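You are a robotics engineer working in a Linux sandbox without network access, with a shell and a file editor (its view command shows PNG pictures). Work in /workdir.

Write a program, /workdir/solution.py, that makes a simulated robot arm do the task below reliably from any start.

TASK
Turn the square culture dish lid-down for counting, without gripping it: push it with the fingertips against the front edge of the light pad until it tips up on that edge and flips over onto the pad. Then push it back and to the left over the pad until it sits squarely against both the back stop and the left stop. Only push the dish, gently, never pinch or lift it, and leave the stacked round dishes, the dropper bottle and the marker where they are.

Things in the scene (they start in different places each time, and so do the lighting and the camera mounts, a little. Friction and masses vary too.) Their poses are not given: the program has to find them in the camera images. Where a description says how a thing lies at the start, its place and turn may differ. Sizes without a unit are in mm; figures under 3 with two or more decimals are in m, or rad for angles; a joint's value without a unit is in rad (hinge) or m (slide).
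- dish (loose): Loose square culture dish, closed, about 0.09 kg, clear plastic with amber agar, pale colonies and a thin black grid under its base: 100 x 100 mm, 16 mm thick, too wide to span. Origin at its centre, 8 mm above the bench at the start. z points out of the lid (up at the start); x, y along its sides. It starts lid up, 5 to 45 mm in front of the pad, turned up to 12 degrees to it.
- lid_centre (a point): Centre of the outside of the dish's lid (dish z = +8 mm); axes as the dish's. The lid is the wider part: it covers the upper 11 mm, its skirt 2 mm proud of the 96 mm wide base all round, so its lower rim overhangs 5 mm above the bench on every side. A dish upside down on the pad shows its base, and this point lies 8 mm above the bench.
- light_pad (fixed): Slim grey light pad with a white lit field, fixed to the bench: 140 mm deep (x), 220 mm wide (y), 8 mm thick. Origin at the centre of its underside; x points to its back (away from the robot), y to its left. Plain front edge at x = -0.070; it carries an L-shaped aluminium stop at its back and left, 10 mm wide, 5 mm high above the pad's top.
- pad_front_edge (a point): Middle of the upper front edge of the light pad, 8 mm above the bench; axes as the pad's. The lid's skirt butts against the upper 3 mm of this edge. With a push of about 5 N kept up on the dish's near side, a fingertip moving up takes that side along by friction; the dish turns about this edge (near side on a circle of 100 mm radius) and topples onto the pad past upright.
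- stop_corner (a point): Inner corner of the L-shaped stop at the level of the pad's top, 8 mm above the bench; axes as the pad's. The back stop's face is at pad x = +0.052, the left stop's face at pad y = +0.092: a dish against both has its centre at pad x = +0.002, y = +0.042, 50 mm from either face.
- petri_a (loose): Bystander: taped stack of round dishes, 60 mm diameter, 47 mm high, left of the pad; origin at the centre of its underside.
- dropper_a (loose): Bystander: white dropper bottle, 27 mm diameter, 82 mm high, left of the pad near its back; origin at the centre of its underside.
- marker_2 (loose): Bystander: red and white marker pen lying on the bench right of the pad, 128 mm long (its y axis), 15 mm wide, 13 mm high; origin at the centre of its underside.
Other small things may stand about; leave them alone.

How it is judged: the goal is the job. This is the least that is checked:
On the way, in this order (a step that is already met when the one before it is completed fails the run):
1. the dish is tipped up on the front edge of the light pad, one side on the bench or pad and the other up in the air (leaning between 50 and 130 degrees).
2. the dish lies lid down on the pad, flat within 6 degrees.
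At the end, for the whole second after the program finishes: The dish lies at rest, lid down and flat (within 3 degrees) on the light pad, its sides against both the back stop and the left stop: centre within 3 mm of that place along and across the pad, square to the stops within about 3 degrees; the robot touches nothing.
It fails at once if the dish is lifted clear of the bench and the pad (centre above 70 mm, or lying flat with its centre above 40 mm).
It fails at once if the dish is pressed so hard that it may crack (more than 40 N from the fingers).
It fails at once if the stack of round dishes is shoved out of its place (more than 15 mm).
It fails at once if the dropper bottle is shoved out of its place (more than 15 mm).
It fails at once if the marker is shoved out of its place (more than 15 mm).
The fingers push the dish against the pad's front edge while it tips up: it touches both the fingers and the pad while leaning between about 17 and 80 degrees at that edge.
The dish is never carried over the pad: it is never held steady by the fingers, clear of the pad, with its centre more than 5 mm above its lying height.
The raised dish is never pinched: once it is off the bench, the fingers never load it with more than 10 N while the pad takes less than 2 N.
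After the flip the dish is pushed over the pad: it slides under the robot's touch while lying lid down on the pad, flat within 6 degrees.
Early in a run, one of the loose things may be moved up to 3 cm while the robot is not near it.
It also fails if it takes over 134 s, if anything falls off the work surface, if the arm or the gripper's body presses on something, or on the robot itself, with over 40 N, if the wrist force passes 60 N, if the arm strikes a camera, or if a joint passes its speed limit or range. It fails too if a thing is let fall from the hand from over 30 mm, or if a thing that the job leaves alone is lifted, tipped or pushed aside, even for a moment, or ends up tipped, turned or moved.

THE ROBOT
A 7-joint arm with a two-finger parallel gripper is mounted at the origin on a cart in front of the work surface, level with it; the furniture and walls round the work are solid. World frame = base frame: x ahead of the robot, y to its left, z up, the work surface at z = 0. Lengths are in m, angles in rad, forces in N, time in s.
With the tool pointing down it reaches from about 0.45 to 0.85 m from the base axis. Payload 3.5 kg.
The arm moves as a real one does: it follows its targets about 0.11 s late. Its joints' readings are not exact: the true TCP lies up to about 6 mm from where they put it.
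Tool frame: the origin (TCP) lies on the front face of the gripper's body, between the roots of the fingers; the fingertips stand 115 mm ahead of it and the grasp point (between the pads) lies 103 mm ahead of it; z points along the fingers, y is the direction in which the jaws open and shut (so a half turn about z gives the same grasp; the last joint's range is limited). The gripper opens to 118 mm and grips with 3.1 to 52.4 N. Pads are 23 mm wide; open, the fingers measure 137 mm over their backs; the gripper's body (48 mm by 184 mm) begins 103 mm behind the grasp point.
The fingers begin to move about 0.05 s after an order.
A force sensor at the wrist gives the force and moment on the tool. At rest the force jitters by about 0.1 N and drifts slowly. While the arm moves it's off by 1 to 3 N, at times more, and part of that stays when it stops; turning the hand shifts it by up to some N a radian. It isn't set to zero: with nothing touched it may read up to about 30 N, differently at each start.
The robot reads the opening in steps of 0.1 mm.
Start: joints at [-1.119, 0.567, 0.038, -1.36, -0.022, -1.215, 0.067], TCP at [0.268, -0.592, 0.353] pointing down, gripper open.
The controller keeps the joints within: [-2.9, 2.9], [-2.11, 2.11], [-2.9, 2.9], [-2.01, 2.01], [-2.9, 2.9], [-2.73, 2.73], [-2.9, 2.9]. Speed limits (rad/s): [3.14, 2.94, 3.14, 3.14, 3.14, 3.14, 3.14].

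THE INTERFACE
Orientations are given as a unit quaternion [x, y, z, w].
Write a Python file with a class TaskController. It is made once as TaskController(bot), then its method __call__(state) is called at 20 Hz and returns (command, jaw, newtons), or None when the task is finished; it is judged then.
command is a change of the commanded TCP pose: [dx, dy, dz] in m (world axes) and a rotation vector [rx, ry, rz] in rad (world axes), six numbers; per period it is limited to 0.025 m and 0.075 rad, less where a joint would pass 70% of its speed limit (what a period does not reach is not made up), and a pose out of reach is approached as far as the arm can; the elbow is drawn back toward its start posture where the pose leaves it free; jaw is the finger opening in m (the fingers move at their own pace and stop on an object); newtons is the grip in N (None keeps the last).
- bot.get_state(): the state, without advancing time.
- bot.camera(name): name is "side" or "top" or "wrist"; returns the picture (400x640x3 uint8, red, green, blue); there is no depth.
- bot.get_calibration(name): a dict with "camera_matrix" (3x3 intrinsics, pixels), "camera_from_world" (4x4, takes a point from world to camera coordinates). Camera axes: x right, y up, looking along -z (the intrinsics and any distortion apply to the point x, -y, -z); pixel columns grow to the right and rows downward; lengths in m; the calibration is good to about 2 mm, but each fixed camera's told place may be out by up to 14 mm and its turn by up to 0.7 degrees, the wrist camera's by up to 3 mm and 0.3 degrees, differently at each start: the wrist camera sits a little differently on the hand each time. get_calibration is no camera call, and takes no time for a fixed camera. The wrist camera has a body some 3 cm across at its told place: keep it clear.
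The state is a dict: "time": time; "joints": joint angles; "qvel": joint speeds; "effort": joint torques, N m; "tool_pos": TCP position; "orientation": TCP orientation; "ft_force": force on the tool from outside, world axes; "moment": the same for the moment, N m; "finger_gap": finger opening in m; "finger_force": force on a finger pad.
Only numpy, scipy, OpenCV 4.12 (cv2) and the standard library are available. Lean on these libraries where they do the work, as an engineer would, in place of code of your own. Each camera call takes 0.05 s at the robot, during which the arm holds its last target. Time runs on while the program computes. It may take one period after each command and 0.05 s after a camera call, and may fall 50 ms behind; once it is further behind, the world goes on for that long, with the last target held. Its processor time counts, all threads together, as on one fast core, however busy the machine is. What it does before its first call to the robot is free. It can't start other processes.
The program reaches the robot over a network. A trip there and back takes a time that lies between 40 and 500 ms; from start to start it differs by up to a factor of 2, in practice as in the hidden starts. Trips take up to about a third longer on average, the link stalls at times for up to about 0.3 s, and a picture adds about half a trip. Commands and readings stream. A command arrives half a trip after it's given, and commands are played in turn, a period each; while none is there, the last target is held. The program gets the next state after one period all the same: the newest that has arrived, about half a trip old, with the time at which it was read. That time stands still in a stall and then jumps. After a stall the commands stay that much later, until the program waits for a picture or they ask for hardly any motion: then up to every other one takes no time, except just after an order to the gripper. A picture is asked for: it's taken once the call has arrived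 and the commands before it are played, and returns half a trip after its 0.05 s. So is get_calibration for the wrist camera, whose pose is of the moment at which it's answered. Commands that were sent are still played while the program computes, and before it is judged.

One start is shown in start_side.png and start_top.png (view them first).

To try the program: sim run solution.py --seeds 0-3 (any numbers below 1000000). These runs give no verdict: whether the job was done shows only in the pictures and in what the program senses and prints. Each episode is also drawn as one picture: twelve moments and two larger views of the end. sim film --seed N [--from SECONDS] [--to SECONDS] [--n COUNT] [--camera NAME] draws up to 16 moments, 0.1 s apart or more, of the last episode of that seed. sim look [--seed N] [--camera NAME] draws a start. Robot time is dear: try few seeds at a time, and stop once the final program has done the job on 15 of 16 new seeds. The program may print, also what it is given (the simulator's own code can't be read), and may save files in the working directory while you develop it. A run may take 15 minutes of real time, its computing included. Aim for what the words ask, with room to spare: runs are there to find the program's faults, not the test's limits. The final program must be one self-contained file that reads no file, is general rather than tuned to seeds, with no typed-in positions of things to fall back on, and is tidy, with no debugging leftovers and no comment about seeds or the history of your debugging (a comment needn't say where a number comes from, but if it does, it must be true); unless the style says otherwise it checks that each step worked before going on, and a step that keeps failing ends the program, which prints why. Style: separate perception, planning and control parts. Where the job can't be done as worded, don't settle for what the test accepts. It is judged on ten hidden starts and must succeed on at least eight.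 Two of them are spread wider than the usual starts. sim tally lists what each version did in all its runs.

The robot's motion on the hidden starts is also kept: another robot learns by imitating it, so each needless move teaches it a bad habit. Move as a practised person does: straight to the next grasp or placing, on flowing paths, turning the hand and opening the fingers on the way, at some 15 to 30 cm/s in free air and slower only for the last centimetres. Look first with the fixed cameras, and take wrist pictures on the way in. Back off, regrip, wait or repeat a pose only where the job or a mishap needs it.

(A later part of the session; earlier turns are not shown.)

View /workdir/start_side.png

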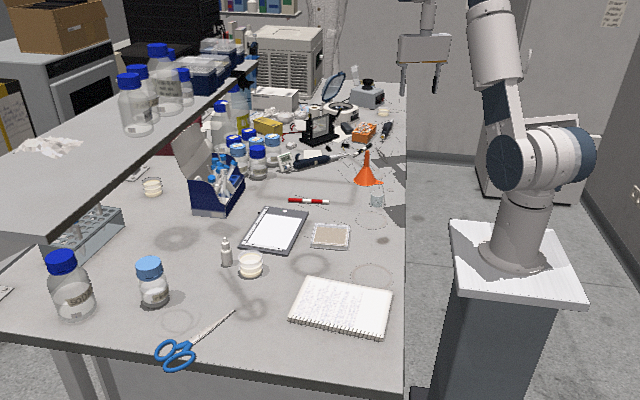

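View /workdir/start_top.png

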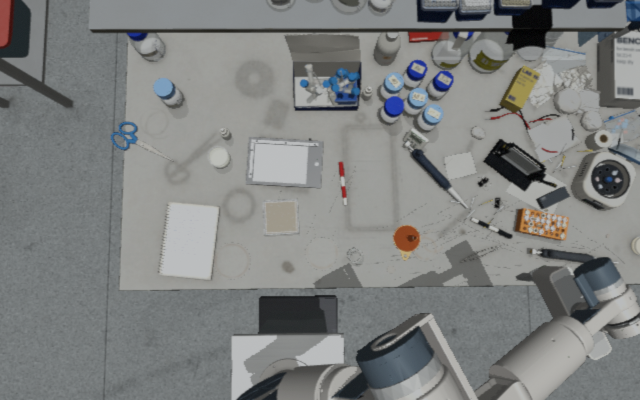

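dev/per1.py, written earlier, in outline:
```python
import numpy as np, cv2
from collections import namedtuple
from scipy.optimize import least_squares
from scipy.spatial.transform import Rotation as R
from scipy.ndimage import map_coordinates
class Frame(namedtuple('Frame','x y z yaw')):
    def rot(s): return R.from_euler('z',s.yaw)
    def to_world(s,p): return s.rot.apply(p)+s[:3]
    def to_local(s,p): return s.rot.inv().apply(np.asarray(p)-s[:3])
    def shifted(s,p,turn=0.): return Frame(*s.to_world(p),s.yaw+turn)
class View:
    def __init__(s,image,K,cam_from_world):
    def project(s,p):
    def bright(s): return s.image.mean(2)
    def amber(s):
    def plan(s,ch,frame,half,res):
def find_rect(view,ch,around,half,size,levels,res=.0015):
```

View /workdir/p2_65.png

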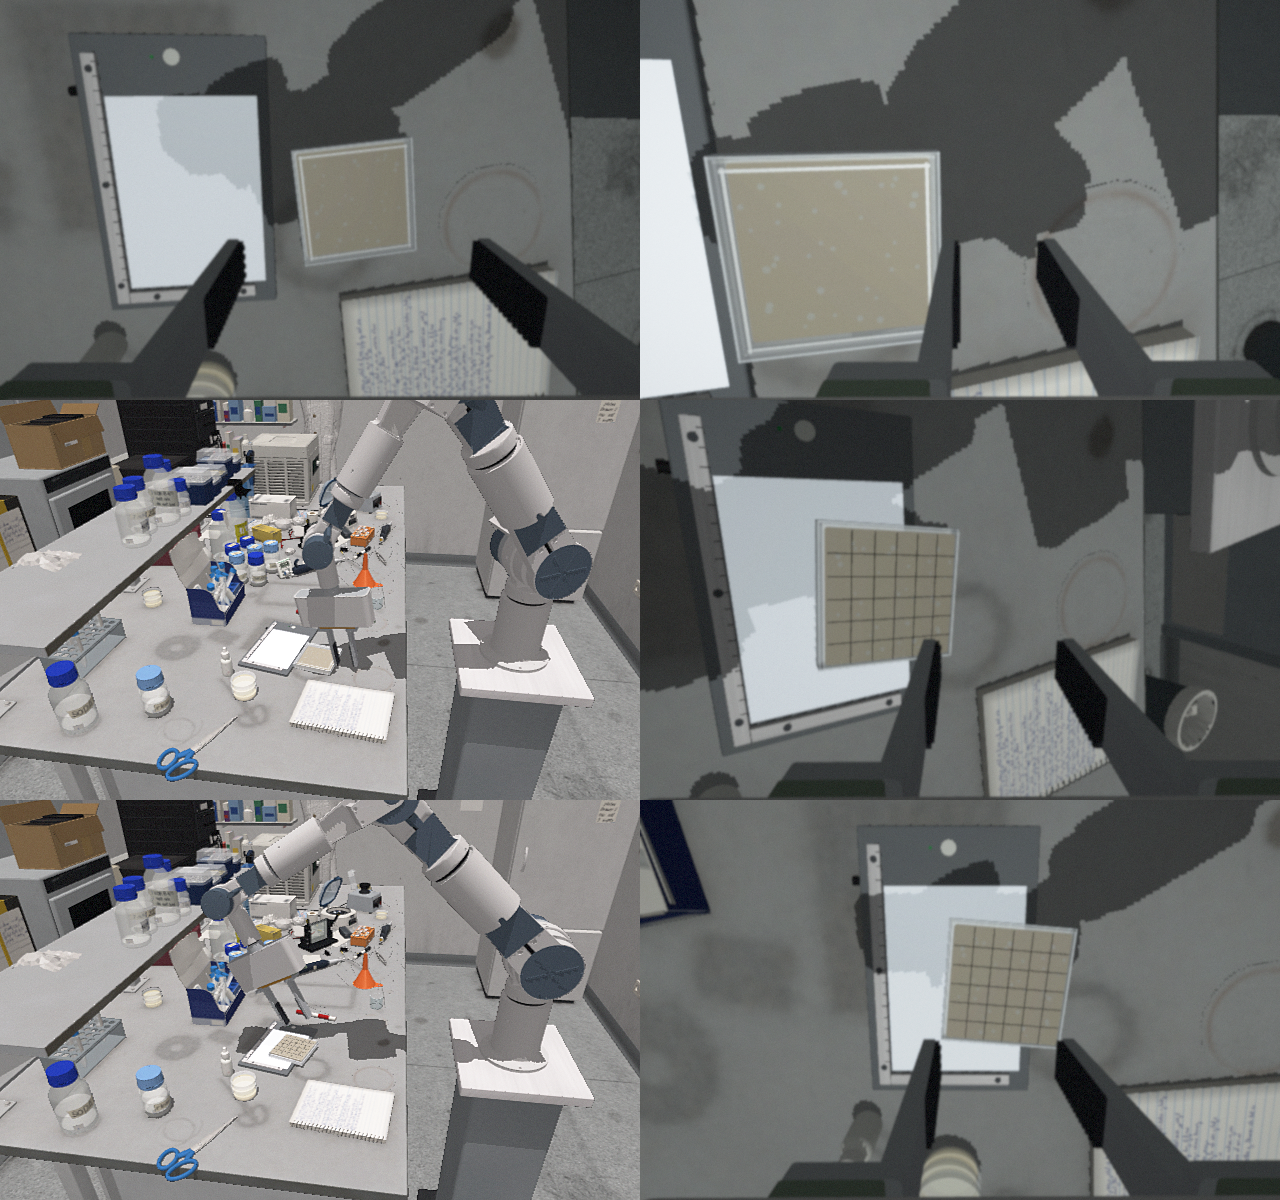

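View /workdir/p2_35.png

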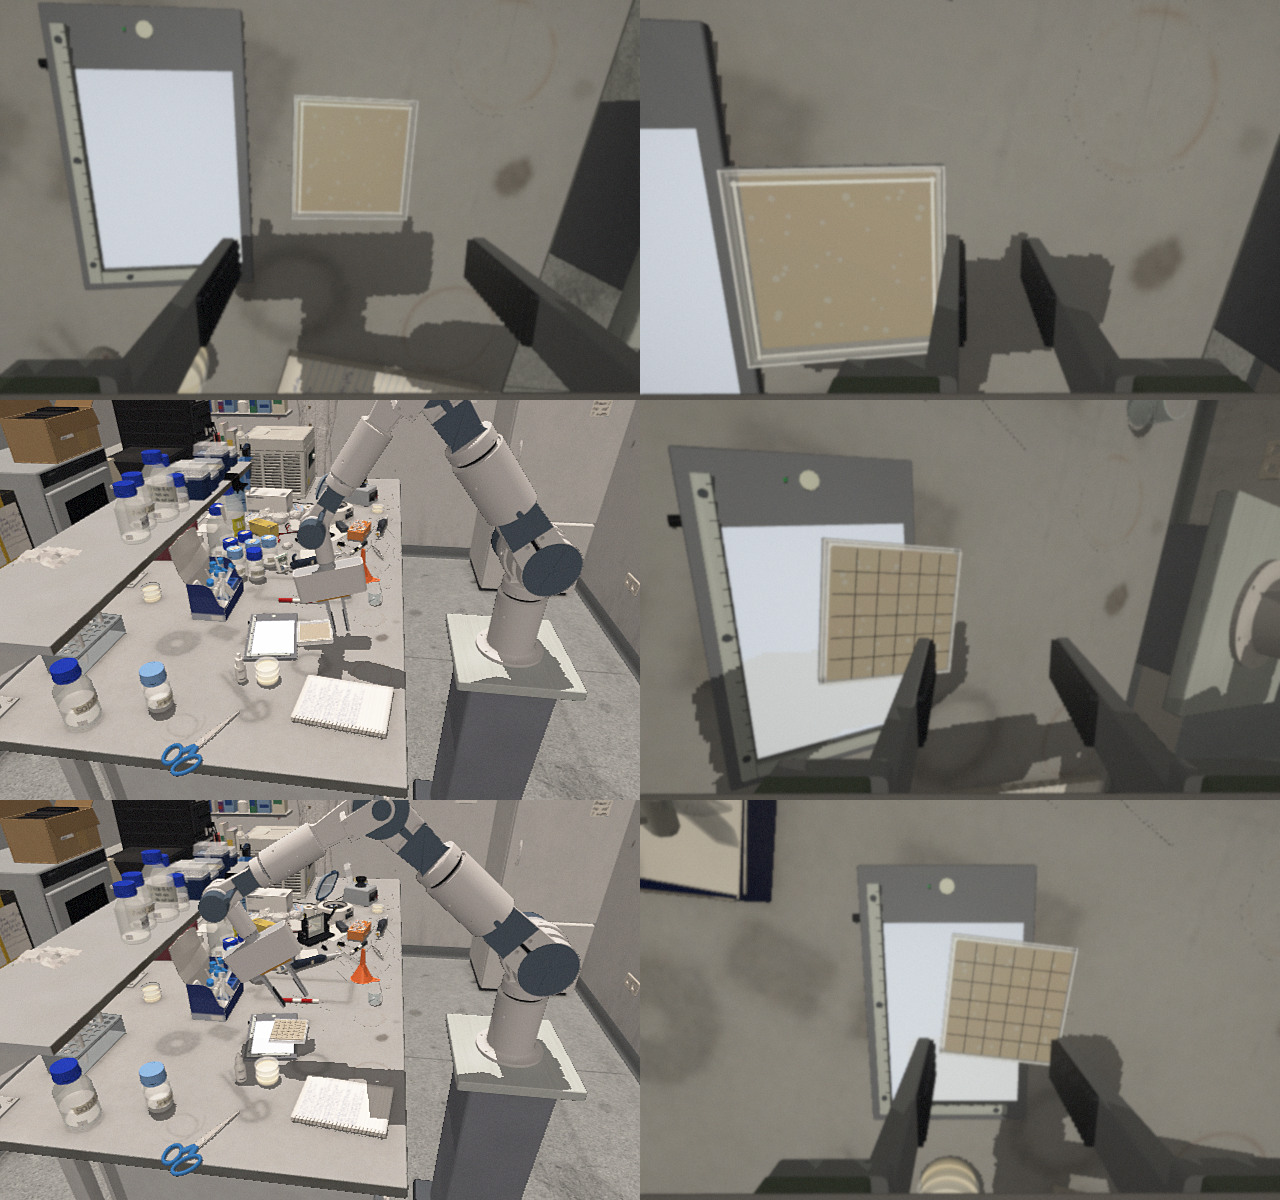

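```bash
cd /workdir; sim tally; cat > dev/v7.py <<'E'
import pickle,sys
sys.path.insert(0,'dev')
from per1 import *
np.set_printoptions(precision=4,suppress=True,linewidth=200)
for fn in ('data/p2_65.pkl','data/p2_35.pkl'):
    log,pics,pad=pickle.load(open(fn,'rb')); pad=Frame(*pad)
    W=[p for p in pics if p[0]=='wrist']
    for p in W[2:]:
        v=View(p[1],p[2]['camera_matrix'],p[2]['camera_from_world']); ch=v.amber(); m=np.median(ch)
        e,d=find_rect(v,ch,pad.shifted([-.03,0,.024]),(.13,.15),(.092,.092),m+np.arange(.01,.1,.01))
        h,a,b=fit_rect(v,ch,d,(.092,.092),(.006,.004)); g,a,b=fit_rect(v,ch,d,(.092,.092),(.006,.004),True)
        print(e,pad.to_local(d[:3]),pad.to_local(h[:3]),np.degrees(h.yaw-pad.yaw),pad.to_local(g[:3]),a,b)
        cv2.imwrite('c.png',cv2.resize(np.hstack([p[1][80:300,250:480,::-1],cv2.cvtColor(np.clip((ch[80:300,250:480]+.05)*1000,0,255).astype(np.uint8),cv2.COLOR_GRAY2BGR)]),None,fx=3,fy=3,interpolation=cv2.INTER_CUBIC))
d=pickle.load(open('data/p0_0.pkl','rb'))
ims=[]
for c in ('top','side'):
    v=View(d[c],d[c+'_cal']['camera_matrix'],d[c+'_cal']['camera_from_world']); im=cv2.resize(d[c][...,::-1],None,fx=1.5,fy=1.5).copy()
    for (x,z),col in zip([(.88,.3),(.84,.4),(.80,.5),(.8,0)],[(0,0,255),(0,255,0),(255,0,0),(0,255,255)]):
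        a,b=(v.project(np.array([[x,-.5,z],[x,.5,z]]))*1.5).astype(int); cv2.line(im,tuple(a.tolist()),tuple(b.tolist()),col,1)
    ims.append(im)
cv2.imwrite('a.png',np.vstack(ims))
E
python3 dev/v7.py
cat > dev/top2d.py <<'E'
import numpy as np
def run(mu,rel,w0):
    m=.09;I=m*(.1**2+.016**2)/12;dt=2e-5;k=2e4;c=30
    th=np.radians(rel)
    Rm=lambda t:np.array([[np.cos(t),np.sin(t)],[-np.sin(t),np.cos(t)]])
    r=Rm(th)@[.05,.008]; p=np.array([.008,0])-r; w=w0; v=-w*np.array([r[1],-r[0]])
    pts=np.array([[.05,.008],[-.05,.008]])
    for i in range(int(.6/dt)):
        M=Rm(th);F=np.array([0,-9.81*m]);T=0;cs=[]
        for q in pts:
            r=M@q;P=p+r
            if P[0]>0 and P[1]<0 and -P[1]<P[0]+1e-3: cs.append((r,np.array([0,1.]),-P[1]))
            elif P[1]<-.008: cs.append((r,np.array([0,1.]),-.008-P[1]))
        e=M.T@(-p)
        if abs(e[0])<.05 and 0<.008-e[1]<.002: cs.append((-p,-(M@[0,1.]),.008-e[1]))
        for r,n,d in cs:
            u=v+w*np.array([r[1],-r[0]]);N=max(0,k*d-c*u@n);t=np.array([n[1],-n[0]]);f=N*n-t*mu*N*np.tanh(u@t/.005)
            F+=f;T+=r[1]*f[0]-r[0]*f[1]
        v+=F/m*dt;w+=T/I*dt;p+=v*dt;th+=w*dt
    return round(p[0]*1e3),round(np.degrees(th))
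for mu in (.1,.15,.2,.3,.4): print(mu,[run(mu,rel,.5) for rel in (101,105,110,115)])
E
python3 dev/top2d.py
```

View /workdir/a.png

View /workdir/c.png

```text
version 1, dev/probe0.py: 4 runs, on seeds 0-3; peak wrist force 0 N, highest fall 0 mm, largest shift of a thing to be left alone 0 mm
version 2, dev/probe1.py: 2 runs, on seeds 0-1; peak wrist force 59 N, highest fall 0 mm, largest shift of a thing to be left alone 0 mm
version 3, dev/probe2.py: 2 runs, on seeds 0-1; peak wrist force 24 N, highest fall 13 mm, largest shift of a thing to be left alone 0 mm
The program as it stands hasn't run.
0.06455706756733182 [-0.0464  0.0119  0.024 ] [-0.0463  0.0119  0.024 ] -4.517791440684236 [-0.0462  0.0119  0.0243] 0.95 0.07586190987803268
0.04137684066168179 [-0.0475  0.011   0.024 ] [-0.0475  0.0111  0.024 ] -4.492447862934599 [-0.0478  0.0115  0.0215] 1.0 0.07939402532319363
0.10053225990300418 [-0.0476 -0.0004  0.024 ] [-0.0477 -0.0002  0.024 ] -6.470892647181649 [-0.048   0.0001  0.0226] 0.9333333333333333 0.08521366373171538
0.0456921424369533 [-0.0481  0.0002  0.024 ] [-0.048   0.0001  0.024 ] -6.431335132106261 [-0.0481  0.0005  0.0226] 0.9583333333333334 0.08321433951668594
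0.1 [(35, 180), (31, 180), (25, 180), (26, 180)]
0.15 [(45, 180), (44, 180), (37, 180), (33, 180)]
0.2 [(54, 180), (52, 180), (49, 180), (41, 180)]
0.3 [(59, 180), (59, 180), (58, 180), (56, 180)]
0.4 [(60, 180), (60, 180), (60, 180), (59, 180)]
```

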